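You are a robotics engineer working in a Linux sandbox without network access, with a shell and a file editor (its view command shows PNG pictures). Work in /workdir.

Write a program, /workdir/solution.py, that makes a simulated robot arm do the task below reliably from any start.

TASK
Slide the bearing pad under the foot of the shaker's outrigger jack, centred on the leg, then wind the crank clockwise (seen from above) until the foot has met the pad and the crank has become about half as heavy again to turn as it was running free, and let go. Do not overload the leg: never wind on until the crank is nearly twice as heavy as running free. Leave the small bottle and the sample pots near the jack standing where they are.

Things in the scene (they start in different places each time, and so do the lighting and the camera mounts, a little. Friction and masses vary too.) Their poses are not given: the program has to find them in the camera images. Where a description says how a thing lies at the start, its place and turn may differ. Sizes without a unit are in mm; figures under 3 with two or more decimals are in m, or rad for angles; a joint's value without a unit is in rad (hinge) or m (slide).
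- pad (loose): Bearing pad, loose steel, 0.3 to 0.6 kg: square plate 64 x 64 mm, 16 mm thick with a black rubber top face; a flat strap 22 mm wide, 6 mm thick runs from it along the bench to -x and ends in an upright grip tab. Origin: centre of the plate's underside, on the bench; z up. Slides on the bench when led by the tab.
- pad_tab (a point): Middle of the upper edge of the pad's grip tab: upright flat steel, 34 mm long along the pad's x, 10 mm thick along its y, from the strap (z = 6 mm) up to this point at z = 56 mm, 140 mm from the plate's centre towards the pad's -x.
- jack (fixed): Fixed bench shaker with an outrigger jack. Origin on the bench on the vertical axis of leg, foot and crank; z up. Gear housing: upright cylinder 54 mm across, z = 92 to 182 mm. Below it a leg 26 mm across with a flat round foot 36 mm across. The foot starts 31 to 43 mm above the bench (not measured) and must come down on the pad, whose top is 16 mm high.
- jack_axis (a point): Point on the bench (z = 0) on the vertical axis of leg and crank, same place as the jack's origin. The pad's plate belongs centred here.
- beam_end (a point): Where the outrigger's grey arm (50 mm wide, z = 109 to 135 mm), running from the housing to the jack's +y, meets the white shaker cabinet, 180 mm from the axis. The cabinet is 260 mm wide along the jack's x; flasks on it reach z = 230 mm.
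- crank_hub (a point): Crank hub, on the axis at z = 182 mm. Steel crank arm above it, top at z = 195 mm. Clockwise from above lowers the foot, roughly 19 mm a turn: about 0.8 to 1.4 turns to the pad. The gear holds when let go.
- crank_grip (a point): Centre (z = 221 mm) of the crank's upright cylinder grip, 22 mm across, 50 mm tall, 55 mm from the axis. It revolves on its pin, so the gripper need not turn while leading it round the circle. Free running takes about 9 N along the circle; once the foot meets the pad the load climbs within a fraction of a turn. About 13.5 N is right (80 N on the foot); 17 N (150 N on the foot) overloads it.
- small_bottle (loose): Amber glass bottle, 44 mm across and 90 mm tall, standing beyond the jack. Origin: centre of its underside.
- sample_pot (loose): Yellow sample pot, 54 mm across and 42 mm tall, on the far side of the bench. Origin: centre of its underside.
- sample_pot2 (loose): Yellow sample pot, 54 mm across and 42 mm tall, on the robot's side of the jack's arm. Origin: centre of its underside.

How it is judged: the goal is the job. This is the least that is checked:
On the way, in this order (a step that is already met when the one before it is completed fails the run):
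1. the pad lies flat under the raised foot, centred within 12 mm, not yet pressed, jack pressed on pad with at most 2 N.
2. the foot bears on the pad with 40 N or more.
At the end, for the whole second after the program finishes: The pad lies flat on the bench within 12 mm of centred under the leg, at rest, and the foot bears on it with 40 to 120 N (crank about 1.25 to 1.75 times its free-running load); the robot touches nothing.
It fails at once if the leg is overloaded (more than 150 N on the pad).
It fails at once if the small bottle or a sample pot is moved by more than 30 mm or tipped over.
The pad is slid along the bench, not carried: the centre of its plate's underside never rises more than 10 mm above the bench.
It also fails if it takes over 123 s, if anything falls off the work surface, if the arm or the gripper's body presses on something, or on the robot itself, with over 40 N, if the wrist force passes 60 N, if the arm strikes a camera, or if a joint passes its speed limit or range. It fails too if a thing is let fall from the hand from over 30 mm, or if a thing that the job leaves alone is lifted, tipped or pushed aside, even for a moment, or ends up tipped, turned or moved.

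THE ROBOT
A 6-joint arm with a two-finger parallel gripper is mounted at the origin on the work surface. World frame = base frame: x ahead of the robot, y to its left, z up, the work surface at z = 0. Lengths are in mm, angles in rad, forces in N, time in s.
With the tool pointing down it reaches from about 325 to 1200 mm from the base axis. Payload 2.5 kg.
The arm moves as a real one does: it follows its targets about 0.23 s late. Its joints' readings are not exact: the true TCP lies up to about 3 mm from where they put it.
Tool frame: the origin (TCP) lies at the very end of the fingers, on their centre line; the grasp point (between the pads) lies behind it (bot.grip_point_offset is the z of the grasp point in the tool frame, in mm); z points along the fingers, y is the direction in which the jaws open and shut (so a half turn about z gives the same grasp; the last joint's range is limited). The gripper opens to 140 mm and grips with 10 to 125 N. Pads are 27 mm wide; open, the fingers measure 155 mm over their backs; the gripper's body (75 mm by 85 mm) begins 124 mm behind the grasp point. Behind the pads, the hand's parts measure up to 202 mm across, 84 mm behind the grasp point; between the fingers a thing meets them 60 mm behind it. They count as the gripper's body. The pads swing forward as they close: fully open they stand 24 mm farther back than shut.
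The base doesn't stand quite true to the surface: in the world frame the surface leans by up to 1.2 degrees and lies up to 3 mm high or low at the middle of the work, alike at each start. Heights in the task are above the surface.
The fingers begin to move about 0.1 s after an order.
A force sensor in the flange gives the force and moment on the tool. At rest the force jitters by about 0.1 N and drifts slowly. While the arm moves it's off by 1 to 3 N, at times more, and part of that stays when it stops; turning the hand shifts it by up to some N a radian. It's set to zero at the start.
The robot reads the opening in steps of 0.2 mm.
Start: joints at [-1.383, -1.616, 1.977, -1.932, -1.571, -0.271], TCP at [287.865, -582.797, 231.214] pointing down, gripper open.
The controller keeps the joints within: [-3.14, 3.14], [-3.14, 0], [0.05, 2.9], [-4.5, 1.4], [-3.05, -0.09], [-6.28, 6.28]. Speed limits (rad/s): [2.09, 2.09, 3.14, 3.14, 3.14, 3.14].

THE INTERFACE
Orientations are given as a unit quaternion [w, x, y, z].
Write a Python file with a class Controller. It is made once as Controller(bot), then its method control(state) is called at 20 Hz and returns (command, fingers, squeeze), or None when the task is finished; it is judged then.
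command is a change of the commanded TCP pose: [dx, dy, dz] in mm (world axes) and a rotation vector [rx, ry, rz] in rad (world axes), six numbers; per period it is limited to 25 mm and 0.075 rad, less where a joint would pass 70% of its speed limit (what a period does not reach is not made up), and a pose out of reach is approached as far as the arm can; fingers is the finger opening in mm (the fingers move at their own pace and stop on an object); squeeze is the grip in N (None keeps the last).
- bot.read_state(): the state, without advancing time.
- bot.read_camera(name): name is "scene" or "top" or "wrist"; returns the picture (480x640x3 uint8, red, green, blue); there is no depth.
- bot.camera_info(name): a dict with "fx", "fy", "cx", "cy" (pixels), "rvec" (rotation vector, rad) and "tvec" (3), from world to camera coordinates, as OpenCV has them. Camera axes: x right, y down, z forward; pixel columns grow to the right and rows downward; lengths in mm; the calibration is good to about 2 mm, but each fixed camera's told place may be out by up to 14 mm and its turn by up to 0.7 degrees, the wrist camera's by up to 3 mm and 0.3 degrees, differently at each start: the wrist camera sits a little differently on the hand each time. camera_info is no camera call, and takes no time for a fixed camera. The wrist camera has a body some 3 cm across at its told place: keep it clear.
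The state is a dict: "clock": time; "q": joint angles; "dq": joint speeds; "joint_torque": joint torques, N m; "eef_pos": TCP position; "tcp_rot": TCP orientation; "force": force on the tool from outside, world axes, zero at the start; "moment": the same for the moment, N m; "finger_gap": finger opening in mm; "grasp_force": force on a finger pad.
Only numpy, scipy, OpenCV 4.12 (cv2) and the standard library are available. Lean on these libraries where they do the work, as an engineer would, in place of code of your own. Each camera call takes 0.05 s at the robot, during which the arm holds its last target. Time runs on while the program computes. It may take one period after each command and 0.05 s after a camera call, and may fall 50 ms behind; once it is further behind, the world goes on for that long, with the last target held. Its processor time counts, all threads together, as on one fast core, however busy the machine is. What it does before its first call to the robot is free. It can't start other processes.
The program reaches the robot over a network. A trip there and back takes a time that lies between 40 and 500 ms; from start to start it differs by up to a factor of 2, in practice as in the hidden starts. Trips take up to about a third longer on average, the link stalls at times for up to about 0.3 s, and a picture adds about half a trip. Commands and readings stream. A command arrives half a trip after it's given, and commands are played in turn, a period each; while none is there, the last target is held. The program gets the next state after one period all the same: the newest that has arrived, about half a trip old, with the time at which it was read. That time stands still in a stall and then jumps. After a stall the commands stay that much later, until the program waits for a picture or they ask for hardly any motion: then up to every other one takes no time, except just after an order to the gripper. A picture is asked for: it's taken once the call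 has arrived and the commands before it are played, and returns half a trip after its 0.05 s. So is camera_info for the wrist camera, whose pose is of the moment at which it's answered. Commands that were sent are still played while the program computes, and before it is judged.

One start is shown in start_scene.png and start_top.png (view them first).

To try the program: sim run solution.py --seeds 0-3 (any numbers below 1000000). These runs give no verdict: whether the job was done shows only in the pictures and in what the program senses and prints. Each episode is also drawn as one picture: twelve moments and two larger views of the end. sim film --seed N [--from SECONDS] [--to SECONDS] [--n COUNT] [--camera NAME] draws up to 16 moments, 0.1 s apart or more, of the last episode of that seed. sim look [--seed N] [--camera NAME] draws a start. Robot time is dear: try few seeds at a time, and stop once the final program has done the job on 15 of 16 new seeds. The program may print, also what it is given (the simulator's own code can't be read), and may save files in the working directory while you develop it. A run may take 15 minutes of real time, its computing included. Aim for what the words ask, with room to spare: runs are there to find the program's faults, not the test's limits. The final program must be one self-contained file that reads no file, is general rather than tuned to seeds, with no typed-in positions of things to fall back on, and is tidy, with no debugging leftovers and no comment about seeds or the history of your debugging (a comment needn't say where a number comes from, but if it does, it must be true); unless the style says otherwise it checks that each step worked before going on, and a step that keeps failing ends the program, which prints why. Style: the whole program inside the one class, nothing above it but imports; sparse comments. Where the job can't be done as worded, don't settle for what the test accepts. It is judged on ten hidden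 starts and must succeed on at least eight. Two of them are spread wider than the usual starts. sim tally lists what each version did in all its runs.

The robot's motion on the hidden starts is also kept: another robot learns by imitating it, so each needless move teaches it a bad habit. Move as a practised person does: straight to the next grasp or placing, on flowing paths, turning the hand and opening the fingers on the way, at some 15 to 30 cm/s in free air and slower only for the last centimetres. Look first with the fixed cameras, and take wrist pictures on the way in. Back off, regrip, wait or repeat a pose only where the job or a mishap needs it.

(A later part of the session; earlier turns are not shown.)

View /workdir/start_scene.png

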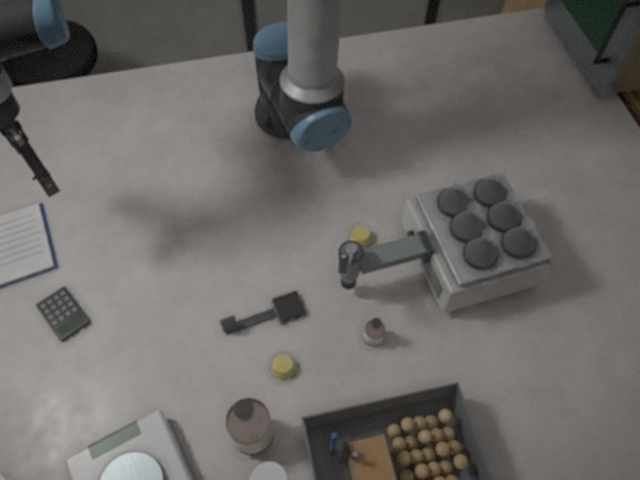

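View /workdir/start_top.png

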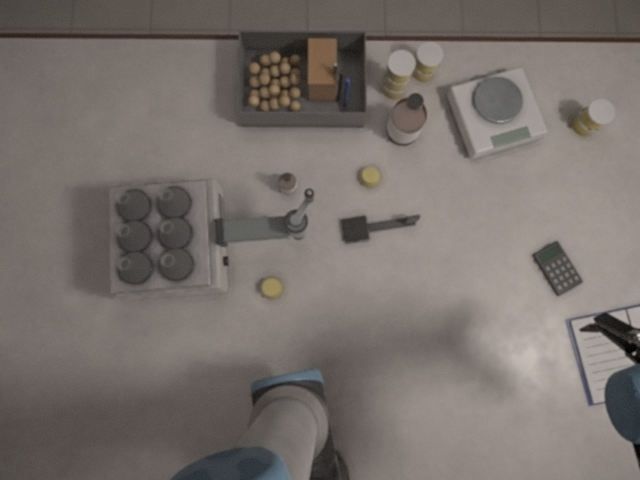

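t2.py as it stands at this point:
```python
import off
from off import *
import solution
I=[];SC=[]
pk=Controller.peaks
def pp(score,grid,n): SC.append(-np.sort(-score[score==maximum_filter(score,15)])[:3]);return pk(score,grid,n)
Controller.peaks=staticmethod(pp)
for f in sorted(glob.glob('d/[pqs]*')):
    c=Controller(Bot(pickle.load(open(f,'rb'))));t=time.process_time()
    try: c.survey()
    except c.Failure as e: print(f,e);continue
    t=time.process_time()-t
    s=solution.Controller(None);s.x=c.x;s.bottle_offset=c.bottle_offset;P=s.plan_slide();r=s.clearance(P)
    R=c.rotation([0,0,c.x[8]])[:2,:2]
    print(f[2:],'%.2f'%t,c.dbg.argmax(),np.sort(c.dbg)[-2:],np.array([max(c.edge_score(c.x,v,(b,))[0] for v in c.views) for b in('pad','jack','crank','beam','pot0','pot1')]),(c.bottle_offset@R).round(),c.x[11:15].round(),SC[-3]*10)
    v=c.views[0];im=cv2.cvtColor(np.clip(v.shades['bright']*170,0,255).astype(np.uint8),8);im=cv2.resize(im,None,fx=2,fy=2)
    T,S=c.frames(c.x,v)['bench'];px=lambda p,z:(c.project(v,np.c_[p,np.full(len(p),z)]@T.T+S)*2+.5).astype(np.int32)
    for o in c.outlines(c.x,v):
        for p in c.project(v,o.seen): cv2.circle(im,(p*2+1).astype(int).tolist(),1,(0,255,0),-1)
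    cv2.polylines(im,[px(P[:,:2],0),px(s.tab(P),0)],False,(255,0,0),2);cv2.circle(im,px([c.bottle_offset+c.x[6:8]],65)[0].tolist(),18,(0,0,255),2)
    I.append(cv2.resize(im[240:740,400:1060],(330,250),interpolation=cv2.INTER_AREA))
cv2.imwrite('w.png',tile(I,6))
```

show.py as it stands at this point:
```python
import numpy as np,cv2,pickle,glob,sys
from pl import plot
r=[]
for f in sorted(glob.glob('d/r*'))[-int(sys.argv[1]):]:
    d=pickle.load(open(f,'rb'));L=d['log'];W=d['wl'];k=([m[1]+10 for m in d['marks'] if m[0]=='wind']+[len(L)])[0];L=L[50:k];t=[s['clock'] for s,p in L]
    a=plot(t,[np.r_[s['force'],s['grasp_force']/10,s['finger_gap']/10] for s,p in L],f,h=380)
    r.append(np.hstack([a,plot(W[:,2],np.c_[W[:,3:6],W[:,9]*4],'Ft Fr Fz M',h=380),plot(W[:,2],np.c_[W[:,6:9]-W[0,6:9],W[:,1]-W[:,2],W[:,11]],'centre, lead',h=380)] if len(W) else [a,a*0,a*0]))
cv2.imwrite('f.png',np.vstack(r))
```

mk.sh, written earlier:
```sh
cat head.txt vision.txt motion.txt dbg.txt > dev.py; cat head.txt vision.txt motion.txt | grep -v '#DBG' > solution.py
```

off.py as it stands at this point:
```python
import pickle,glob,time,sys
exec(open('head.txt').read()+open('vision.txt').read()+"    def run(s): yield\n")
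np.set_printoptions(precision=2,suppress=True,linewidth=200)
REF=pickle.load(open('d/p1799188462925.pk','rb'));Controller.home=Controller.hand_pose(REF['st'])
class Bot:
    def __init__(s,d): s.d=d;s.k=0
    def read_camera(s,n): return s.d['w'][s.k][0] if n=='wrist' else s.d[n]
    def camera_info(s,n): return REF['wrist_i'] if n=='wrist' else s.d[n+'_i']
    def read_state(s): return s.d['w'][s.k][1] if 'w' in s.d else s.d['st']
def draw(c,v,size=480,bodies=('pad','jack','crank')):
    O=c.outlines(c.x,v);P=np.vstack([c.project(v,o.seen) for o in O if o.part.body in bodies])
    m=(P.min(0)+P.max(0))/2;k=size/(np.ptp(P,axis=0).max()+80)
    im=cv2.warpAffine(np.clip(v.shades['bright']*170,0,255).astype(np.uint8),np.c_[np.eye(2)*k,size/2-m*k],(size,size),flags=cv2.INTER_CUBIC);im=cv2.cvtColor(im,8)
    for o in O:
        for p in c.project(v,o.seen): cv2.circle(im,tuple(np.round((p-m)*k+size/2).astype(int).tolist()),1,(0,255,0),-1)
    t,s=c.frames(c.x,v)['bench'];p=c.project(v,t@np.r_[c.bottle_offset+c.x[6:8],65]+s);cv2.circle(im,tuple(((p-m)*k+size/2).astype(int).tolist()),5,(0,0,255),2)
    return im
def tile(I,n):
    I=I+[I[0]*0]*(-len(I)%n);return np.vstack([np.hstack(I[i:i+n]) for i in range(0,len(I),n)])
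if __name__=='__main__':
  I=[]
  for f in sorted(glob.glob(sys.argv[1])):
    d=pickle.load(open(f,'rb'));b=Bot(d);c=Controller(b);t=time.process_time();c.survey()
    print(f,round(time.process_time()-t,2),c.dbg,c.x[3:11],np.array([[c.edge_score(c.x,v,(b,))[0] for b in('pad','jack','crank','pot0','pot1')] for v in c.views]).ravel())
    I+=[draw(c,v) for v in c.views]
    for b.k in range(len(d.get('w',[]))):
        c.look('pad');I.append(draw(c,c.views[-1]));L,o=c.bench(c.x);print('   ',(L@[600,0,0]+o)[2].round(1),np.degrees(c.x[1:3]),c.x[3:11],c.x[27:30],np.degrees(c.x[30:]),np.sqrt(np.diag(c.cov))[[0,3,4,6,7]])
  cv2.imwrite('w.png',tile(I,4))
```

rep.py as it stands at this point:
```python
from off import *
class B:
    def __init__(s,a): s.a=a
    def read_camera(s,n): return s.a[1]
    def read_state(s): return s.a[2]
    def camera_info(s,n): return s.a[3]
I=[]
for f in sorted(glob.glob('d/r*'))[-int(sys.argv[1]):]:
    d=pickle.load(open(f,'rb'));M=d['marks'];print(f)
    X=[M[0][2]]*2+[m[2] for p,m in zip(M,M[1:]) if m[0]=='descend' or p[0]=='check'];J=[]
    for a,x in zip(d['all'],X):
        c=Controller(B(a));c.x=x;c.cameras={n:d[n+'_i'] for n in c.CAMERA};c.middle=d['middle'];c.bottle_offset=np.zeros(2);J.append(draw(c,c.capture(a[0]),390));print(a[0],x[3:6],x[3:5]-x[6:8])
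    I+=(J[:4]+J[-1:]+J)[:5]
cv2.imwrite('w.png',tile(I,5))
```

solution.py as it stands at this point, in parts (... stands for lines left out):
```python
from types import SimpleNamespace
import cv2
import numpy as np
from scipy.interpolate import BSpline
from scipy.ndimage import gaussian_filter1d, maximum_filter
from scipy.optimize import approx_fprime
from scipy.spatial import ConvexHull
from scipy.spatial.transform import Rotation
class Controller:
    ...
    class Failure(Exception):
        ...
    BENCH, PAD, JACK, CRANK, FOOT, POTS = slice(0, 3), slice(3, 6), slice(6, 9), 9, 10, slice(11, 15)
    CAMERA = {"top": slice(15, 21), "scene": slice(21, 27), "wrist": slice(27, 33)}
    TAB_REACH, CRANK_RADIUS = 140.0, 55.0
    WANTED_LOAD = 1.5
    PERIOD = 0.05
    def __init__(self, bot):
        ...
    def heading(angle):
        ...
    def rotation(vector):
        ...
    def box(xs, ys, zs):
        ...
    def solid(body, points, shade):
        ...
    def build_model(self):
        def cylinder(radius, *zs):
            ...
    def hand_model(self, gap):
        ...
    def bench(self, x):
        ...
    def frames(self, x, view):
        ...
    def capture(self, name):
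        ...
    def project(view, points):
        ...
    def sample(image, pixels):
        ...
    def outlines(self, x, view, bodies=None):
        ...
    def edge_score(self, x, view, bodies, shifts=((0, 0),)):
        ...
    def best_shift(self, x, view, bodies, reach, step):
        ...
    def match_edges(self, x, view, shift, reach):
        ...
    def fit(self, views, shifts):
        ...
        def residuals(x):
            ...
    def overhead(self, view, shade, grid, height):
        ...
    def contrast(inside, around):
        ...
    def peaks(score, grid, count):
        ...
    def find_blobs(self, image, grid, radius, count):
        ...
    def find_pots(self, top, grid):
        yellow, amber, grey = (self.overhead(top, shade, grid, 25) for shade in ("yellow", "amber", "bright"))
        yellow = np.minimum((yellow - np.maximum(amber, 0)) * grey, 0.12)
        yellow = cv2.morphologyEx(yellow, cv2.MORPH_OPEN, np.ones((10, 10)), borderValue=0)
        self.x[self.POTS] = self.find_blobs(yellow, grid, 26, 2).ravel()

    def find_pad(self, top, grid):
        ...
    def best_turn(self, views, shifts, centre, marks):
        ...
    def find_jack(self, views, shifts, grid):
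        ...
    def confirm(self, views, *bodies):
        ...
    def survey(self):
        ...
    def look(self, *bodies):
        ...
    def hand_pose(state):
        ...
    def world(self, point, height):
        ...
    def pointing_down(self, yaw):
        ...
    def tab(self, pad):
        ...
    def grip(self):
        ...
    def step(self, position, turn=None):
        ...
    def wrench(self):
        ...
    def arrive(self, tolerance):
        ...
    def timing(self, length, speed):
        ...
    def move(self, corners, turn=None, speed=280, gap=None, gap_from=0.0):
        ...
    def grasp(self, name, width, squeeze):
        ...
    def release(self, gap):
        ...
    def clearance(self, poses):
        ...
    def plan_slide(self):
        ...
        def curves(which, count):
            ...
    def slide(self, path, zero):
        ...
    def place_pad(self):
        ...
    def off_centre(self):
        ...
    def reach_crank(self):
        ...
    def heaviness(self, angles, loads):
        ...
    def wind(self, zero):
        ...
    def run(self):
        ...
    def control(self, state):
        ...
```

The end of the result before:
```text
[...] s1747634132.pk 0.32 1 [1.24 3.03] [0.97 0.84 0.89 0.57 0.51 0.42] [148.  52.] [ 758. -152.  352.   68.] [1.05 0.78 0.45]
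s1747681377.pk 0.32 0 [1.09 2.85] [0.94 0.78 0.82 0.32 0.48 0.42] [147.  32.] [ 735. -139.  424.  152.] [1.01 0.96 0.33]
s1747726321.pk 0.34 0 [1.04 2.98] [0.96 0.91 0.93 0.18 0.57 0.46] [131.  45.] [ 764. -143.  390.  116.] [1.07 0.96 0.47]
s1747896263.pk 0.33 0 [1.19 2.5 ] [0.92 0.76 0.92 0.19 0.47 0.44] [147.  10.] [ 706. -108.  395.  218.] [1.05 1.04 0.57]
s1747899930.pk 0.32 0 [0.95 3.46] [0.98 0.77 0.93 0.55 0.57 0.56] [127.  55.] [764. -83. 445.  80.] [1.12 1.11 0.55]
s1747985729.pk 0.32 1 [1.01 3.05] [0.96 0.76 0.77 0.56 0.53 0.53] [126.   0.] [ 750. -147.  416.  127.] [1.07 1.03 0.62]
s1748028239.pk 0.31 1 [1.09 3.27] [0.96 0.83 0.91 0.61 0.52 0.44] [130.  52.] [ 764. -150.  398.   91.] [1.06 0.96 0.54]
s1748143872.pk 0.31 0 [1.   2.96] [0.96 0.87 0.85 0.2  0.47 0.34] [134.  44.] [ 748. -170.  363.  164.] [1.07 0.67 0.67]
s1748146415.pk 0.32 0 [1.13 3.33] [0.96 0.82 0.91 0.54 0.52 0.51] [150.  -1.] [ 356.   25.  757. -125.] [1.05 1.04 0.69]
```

```bash
cd /workdir; python3 - <<'E'
s=open('vision.txt').read()
s=s.replace('''        self.x[self.POTS] = self.find_blobs(yellow, grid, 26, 2).ravel()
''','''        spots, scores = self.find_blobs(yellow, grid, 26, 6), []
        rim = self.heading(np.arange(24) * np.pi / 12)
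        for spot in spots:
            inside, outside = self.overhead(top, "yellow", spot + np.array([14 * rim, 38 * rim]), 25)
            scores.append(inside.min() - 2 * outside.max())
        self.x[self.POTS] = spots[np.argsort(scores)[-2:]].ravel()
        self.ps=np.sort(scores)[-3:]*10 #DBG
''')
open('vision.txt','w').write(s)
E
sed -i 's/SC\[-3\]\*10/c.ps/' t2.py; sh mk.sh; python3 t2.py | awk -F'[' '{print $(NF-1),$NF}'; sim run dev.py --seeds 0,2,8,9,10,106; python3 show.py 6
```

View /workdir/f.png

```text
 695. -106.  470.  177.]  -0.2   1.62  1.94]
474.  77. 773. -98.]  -0.12  1.07  1.38]
 509.  145.  695. -101.]  -2.5   0.66  1.43]
 452.   94.  706. -109.]  -0.08  0.41  0.83]
 448.  276.  759. -134.]  -0.68  1.15  1.28]
 440.  149.  721. -147.]  -0.33  1.4   1.56]
 484.  110.  753. -134.]  -0.28  1.14  1.66]
 691. -155.  463.   51.]  -0.16  1.18  1.34]
 328.  128.  756. -129.]  -2.01  1.03  1.22]
 726. -142.  484.   91.]  0.22 1.19 1.37]
 799. -143.  560.   30.]  -0.51  1.01  1.43]
 359.  138.  722. -147.]  0.14 0.58 1.2 ]
 356.   44.  747. -152.]  -0.02  0.75  0.91]
785. -76. 443. 173.]  0.02 1.69 1.71]
 490.  107.  732. -130.]  0.32 1.18 1.26]
 456.  113.  725. -162.]  -0.18  1.46  1.63]
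 397.  117.  733. -126.]  -0.09  1.2   1.5 ]
 443.  187.  748. -133.]  0.12 1.77 1.78]
 422.  247.  724. -107.]  -0.85  0.83  0.93]
 767. -172.  400.  119.]  0.31 0.97 1.17]
 705. -135.  530.  150.]  -0.11  1.78  2.  ]
 500.  124.  728. -147.]  0.11 1.43 1.49]
 703. -134.  496.   68.]  -1.5   1.21  1.33]
 734. -161.  431.  254.]  -0.06  1.68  1.81]
686. -95. 381. 105.]  -1.16  0.8   1.21]
450. 179. 703. -95.]  -0.11  1.2   1.41]
 692. -100.  342.   20.]  0.11 0.12 0.74]
 750. -118.  377.  213.]  0.04 0.04 0.66]
 727. -103.  313.   98.]  -0.21  1.24  1.44]
 702. -116.  466.  219.]  -0.97  1.17  1.22]
465.  21. 784. -81.]  -1.62  1.27  1.51]
 453.  204.  735. -121.]  0.08 1.11 1.76]
 498.   87.  757. -154.]  -0.13  1.52  1.75]
 758. -152.  352.   68.]  -0.9   1.05  1.06]
 424.  152.  735. -139.]  -1.19  0.67  0.82]
 390.  116.  764. -143.]  -0.97  0.44  1.02]
 395.  218.  706. -108.]  -0.19  1.13  1.33]
764. -83. 445.  80.]  0.15 1.62 1.91]
 750. -147.  416.  127.]  -1.85  1.35  1.56]
 764. -150.  398.   91.]  0.09 0.88 1.57]
 363.  164.  748. -170.]  -0.43  0.81  1.3 ]
 757. -125.  356.   25.]  -0.41  1.34  1.49]
seed 0: ran (24.08 s, 0.5 s of it while the program computed)
  peaks (forces smoothed over 0.04 s; joint_speed as a share of its limit): {'wrist_N': 14.88, 'joint_speed': 0.23}
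  printed:
      0.0 go pad-jack [-25.26 -12.52] jack [560.17 -49.2    5.88   2.91  36.3 ] z 0.5 [ 0.15 -0.32] cam [0. 0. 0.]
      4.5 descend pad-jack [-23.74 -12.92] jack [562.51 -55.88   5.89   2.92  34.69] z -1.0 [-0.01 -0.24] cam [ 0.52  1.83 -0.73]
      6.9 grasp
      7.5 slide
    plan [ 0.   0.  -0.2] 58.939616557670334
      8.3 check
      8.3 release
      9.3 rise pad-jack [-0.14 -0.53] jack [562.51 -55.9    5.89   2.92  34.68] z -1.2 [-0.05 -0.26] cam [ 0.5   1.8  -0.73]
     12.0 descend pad-jack [-0.11  0.64] jack [562.2  -55.64   5.89   2.92  34.82] z -3.1 [-0.16 -0.44] cam [ 1.04  1.57 -0.59]
     13.8 grasp
     14.5 wind
     21.0 release
    Done: pad 0.7 mm off centre, 1.03 turns, crank at 1.47 times its free-running load.
    d/r1799217719_560.pk
seed 2: ran (27.09 s, 0.4 s of it while the program computed)
  peaks (forces smoothed over 0.04 s; joint_speed as a share of its limit): {'wrist_N': 13.94, 'joint_speed': 0.44}
  printed:
      0.0 go pad-jack [ -87.21 -334.44] jack [590.29  23.51   5.96   3.83  36.06] z -0.7 [ 0.11 -0.05] cam [0. 0. 0.]
      3.7 descend pad-jack [ -86.87 -336.08] jack [588.19  13.2    5.96   3.83  35.47] z -3.9 [0.18 0.12] cam [0.16 2.01 0.85]
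      5.8 grasp
      6.4 slide
    plan [0.  0.  0.1] 37.63133770419985
      9.6 check
      9.6 release
     10.6 rise pad-jack [0.05 0.61] jack [588.18  13.08   5.96   3.83  35.45] z -3.9 [0.16 0.1 ] cam [0.16 2.01 0.85]
     13.0 descend pad-jack [-0.71  0.6 ] jack [589.29  13.13   5.96   3.82  35.94] z -5.0 [-0.01  0.07] cam [0.13 2.08 0.85]
     14.8 grasp
     15.5 wind
     24.0 release
    Done: pad 0.9 mm off centre, 1.18 turns, crank at 1.47 times its free-running load.
    d/r1799217722_590.pk
seed 8: ran (22.78 s, 0.5 s of it while the program computed)
  peaks (forces smoothed over 0.04 s; joint_speed as a share of its limit): {'wrist_N': 13.84, 'joint_speed': 0.46}
  printed:
      0.0 go pad-jack [  38.53 -337.7 ] jack [497.44  78.7    0.19   3.27  33.34] z -1.9 [-0.21 -0.19] cam [0. 0. 0.]
      3.4 descend pad-jack [  38.73 -338.55] jack [493.35  86.58   0.19   3.27  32.87] z -7.4 [ 0.   -0.03] cam [-1.05  1.09 -0.51]
      5.2 grasp
      5.7 slide
    plan [0.  0.  0.4] 61.79414786678552
      8.8 check
      8.8 release
      9.4 rise pad-jack [ 4.19 -0.92] jack [492.94  86.83   0.19   3.27  32.97] z -7.5 [-0.03  0.02] cam [-1.04  1.08 -0.51]
     11.9 descend pad-jack [0.79 0.21] jack [493.34  83.18   0.2    3.27  34.79] z -6.7 [-0.05 -0.3 ] cam [-1.12  0.82 -0.47]
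     13.4 grasp
     13.9 wind
     20.0 release
    Done: pad 0.8 mm off centre, 1.00 turns, crank at 1.47 times its free-running load.
    d/r1799217718_497.pk
seed 9: ran (24.82 s, 0.5 s of it while the program computed)
  peaks (forces smoothed over 0.04 s; joint_speed as a share of its limit): {'wrist_N': 15.19, 'joint_speed': 0.29}
  printed:
      0.0 go pad-jack [  6.21 -36.24] jack [679.93 -58.87   6.25   3.66  36.78] z -0.1 [ 0.16 -0.29] cam [0. 0. 0.]
      4.4 descend pad-jack [  6.17 -37.28] jack [676.92 -70.23   6.25   3.66  36.6 ] z -3.7 [ 0.01 -0.24] cam [ 1.    0.39 -1.03]
      6.9 grasp
      7.5 slide
    plan [0. 0. 0.] 51.84714921471556
      8.7 check
      8.7 release
      9.6 rise pad-jack [ 1.38 -0.88] jack [676.95 -70.26   6.25   3.66  36.6 ] z -3.8 [-0.04 -0.27] cam [ 0.99  0.39 -1.04]
     12.1 descend pad-jack [ 0.55 -0.92] jack [677.14 -69.73   6.24   3.66  36.37] z -4.8 [-0.01 -0.27] cam [ 0.97  0.34 -1.02]
     13.8 grasp
     14.5 wind
     21.8 release
    Done: pad 1.1 mm off centre, 1.10 turns, crank at 1.47 times its free-running load.
    d/r1799217721_679.pk
seed 10: ran (16.2 s, 0.48 s of it while the program computed)
  peaks (forces smoothed over 0.04 s; joint_speed as a share of its limit): {'wrist_N': 8.89, 'joint_speed': 0.24}
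  printed:
      0.0 go pad-jack [-120.75  -31.37] jack [578.07 -19.43   6.01   4.23  36.02] z -0.3 [ 0.05 -0.11] cam [0. 0. 0.]
      4.2 descend pad-jack [-120.27  -33.25] jack [579.16 -30.08   6.01   4.24  37.15] z -0.3 [-0.07 -0.16] cam [-2.04  1.64  1.22]
      6.7 grasp
      7.3 slide
    plan [ 0.   0.  -0.5] 30.360802324294568
      9.0 check
      9.0 slide
    plan [0.  0.  0.1] 29.667524044274245
     10.2 check
     10.2 release
     11.1 rise pad-jack [ 3.03 -1.07] jack [579.12 -30.27   6.01   4.23  37.38] z -0.2 [-0.1  -0.13] cam [-2.08  1.64  1.22]
    Stopped: the crank cannot be made out in the pictures.
    d/r1799217731_578.pk
seed 106: ran (23.2 s, 0.45 s of it while the program computed)
  peaks (forces smoothed over 0.04 s; joint_speed as a share of its limit): {'wrist_N': 13.82, 'joint_speed': 0.45}
  printed:
      0.0 go pad-jack [ -12.27 -365.59] jack [532.68  49.1    0.1    2.8   34.24] z 0.2 [0.06 0.18] cam [0. 0. 0.]
      3.1 descend pad-jack [ -13.41 -365.77] jack [533.03  49.89   0.1    2.8   34.09] z 0.2 [0.1  0.34] cam [ 0.2   0.05 -1.29]
      5.0 grasp
      5.5 slide
    plan [0.  0.  0.3] 63.40739423117252
      8.8 check
      8.8 release
      9.4 rise pad-jack [ 2.65 -2.64] jack [532.55  50.     0.1    2.8   34.29] z -0.1 [0.01 0.39] cam [ 0.21  0.05 -1.29]
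     12.0 descend pad-jack [ 3.53 -2.6 ] jack [532.04  54.03   0.1    2.8   33.87] z -3.0 [0.36 0.19] cam [ 0.63 -0.57 -1.12]
     13.6 grasp
     14.1 wind
     20.4 release
    Done: pad 4.4 mm off centre, 0.93 turns, crank at 1.47 times its free-running load.
    d/r1799217737_532.pk
seed 0 drawn, picture: /workdir/pics/film_50_0.png
seed 2 drawn, picture: /workdir/pics/film_50_2.png
seed 8 drawn, picture: /workdir/pics/film_50_8.png
seed 9 drawn, picture: /workdir/pics/film_50_9.png
seed 10 drawn, picture: /workdir/pics/film_50_10.png
seed 106 drawn, picture: /workdir/pics/film_50_106.png
6 run
```

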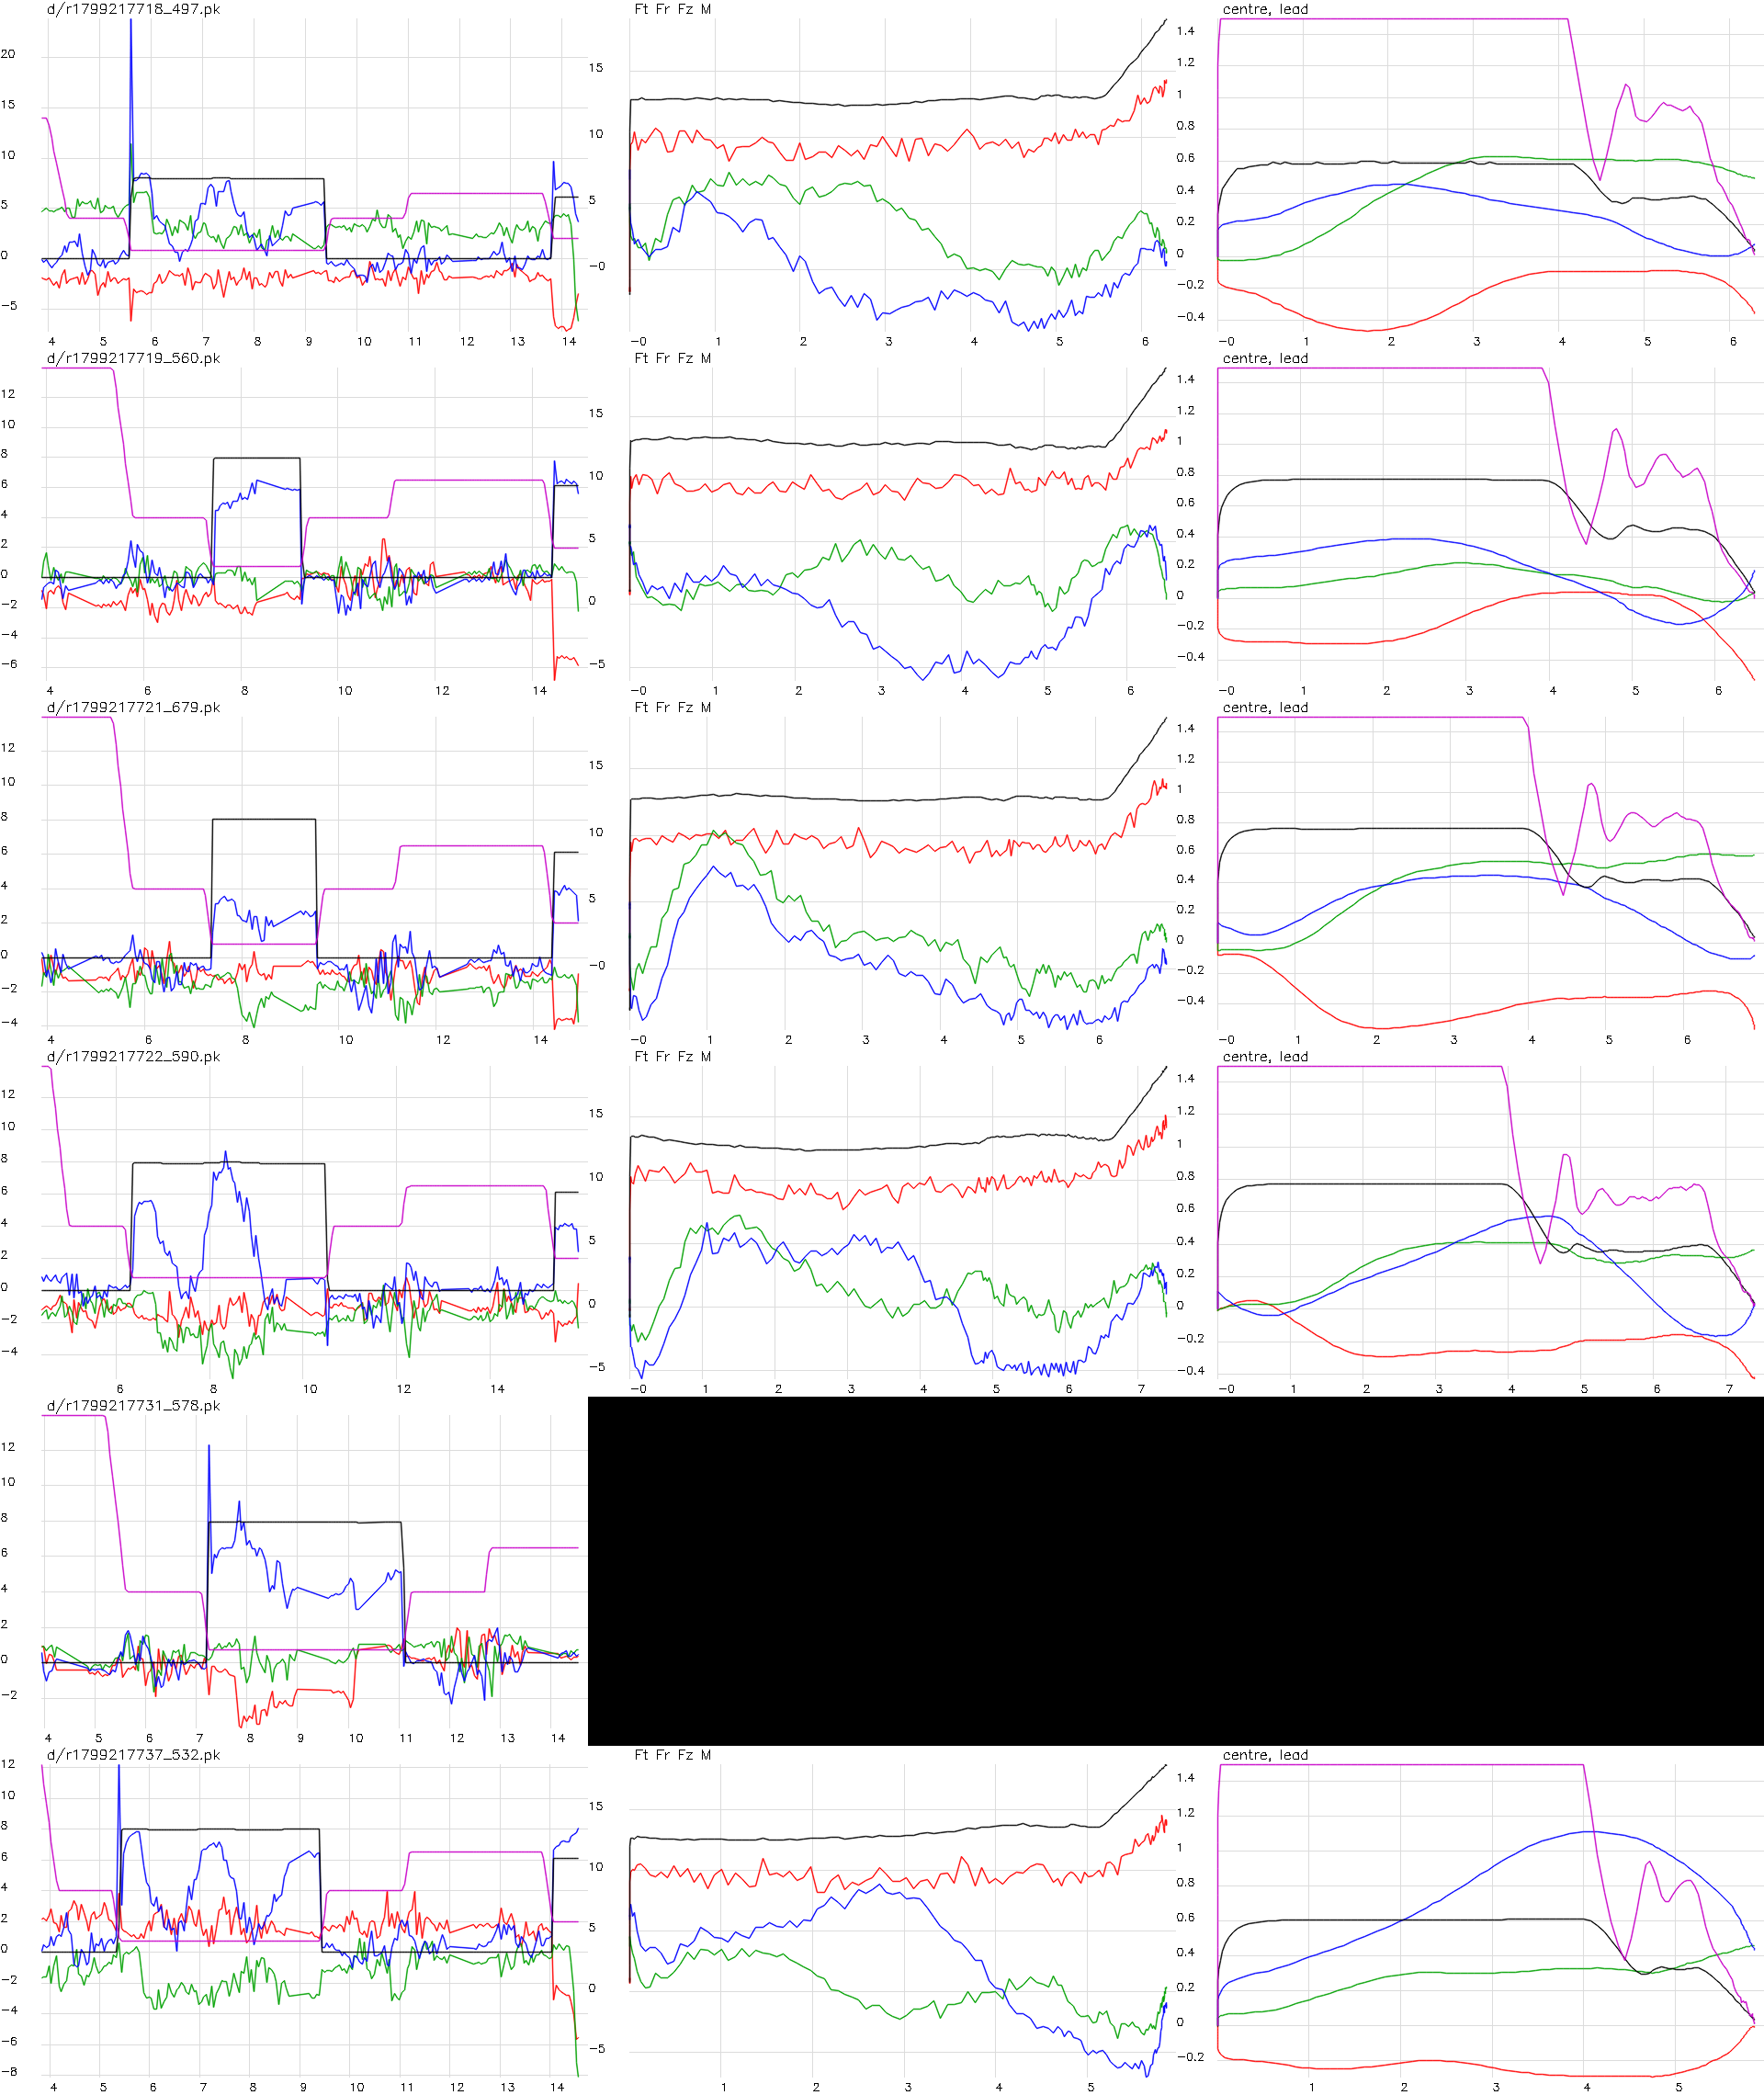

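```bash
cd /workdir; sed -i "s/or p\[0\]=='check'\];J/or p[0]=='check']+[M[-1][2]];J/" rep.py; python3 rep.py 6
```

View /workdir/w.png

```text
d/r1799217718_497.pk
top [ 535.97 -259.      1.03] [  38.53 -337.7 ]
scene [ 535.97 -259.      1.03] [  38.53 -337.7 ]
wrist [ 532.08 -251.97    1.03] [  38.73 -338.55]
scene [497.14  85.9    1.41] [ 4.19 -0.92]
wrist [494.14  83.39   1.42] [0.79 0.21]
d/r1799217719_560.pk
top [534.91 -61.72   2.19] [-25.26 -12.52]
scene [534.91 -61.72   2.19] [-25.26 -12.52]
wrist [538.77 -68.8    2.19] [-23.74 -12.92]
scene [562.37 -56.42   1.99] [-0.14 -0.53]
wrist [562.09 -55.     1.99] [-0.11  0.64]
d/r1799217721_679.pk
top [686.14 -95.11   1.51] [  6.21 -36.24]
scene [686.14 -95.11   1.51] [  6.21 -36.24]
wrist [ 683.09 -107.5     1.51] [  6.17 -37.28]
scene [678.33 -71.14   1.5 ] [ 1.38 -0.88]
wrist [677.7  -70.64   1.5 ] [ 0.55 -0.92]
d/r1799217722_590.pk
top [ 503.09 -310.93    1.15] [ -87.21 -334.44]
scene [ 503.09 -310.93    1.15] [ -87.21 -334.44]
wrist [ 501.33 -322.88    1.15] [ -86.87 -336.08]
scene [588.24  13.69   1.25] [0.05 0.61]
wrist [588.58  13.73   1.25] [-0.71  0.6 ]
d/r1799217731_578.pk
top [457.32 -50.8    1.83] [-120.75  -31.37]
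scene [457.32 -50.8    1.83] [-120.75  -31.37]
wrist [458.89 -63.33   1.82] [-120.27  -33.25]
scene [587.56 -32.56   1.27] [ 8.42 -2.38]
scene [582.16 -31.35   1.34] [ 3.03 -1.07]
wrist [582.16 -31.35   1.34] [ 3.03 -1.07]
d/r1799217737_532.pk
top [ 520.42 -316.49    1.16] [ -12.27 -365.59]
scene [ 520.42 -316.49    1.16] [ -12.27 -365.59]
wrist [ 519.62 -315.88    1.15] [ -13.41 -365.77]
scene [535.2   47.36   1.45] [ 2.65 -2.64]
wrist [535.57  51.43   1.44] [ 3.53 -2.6 ]
```

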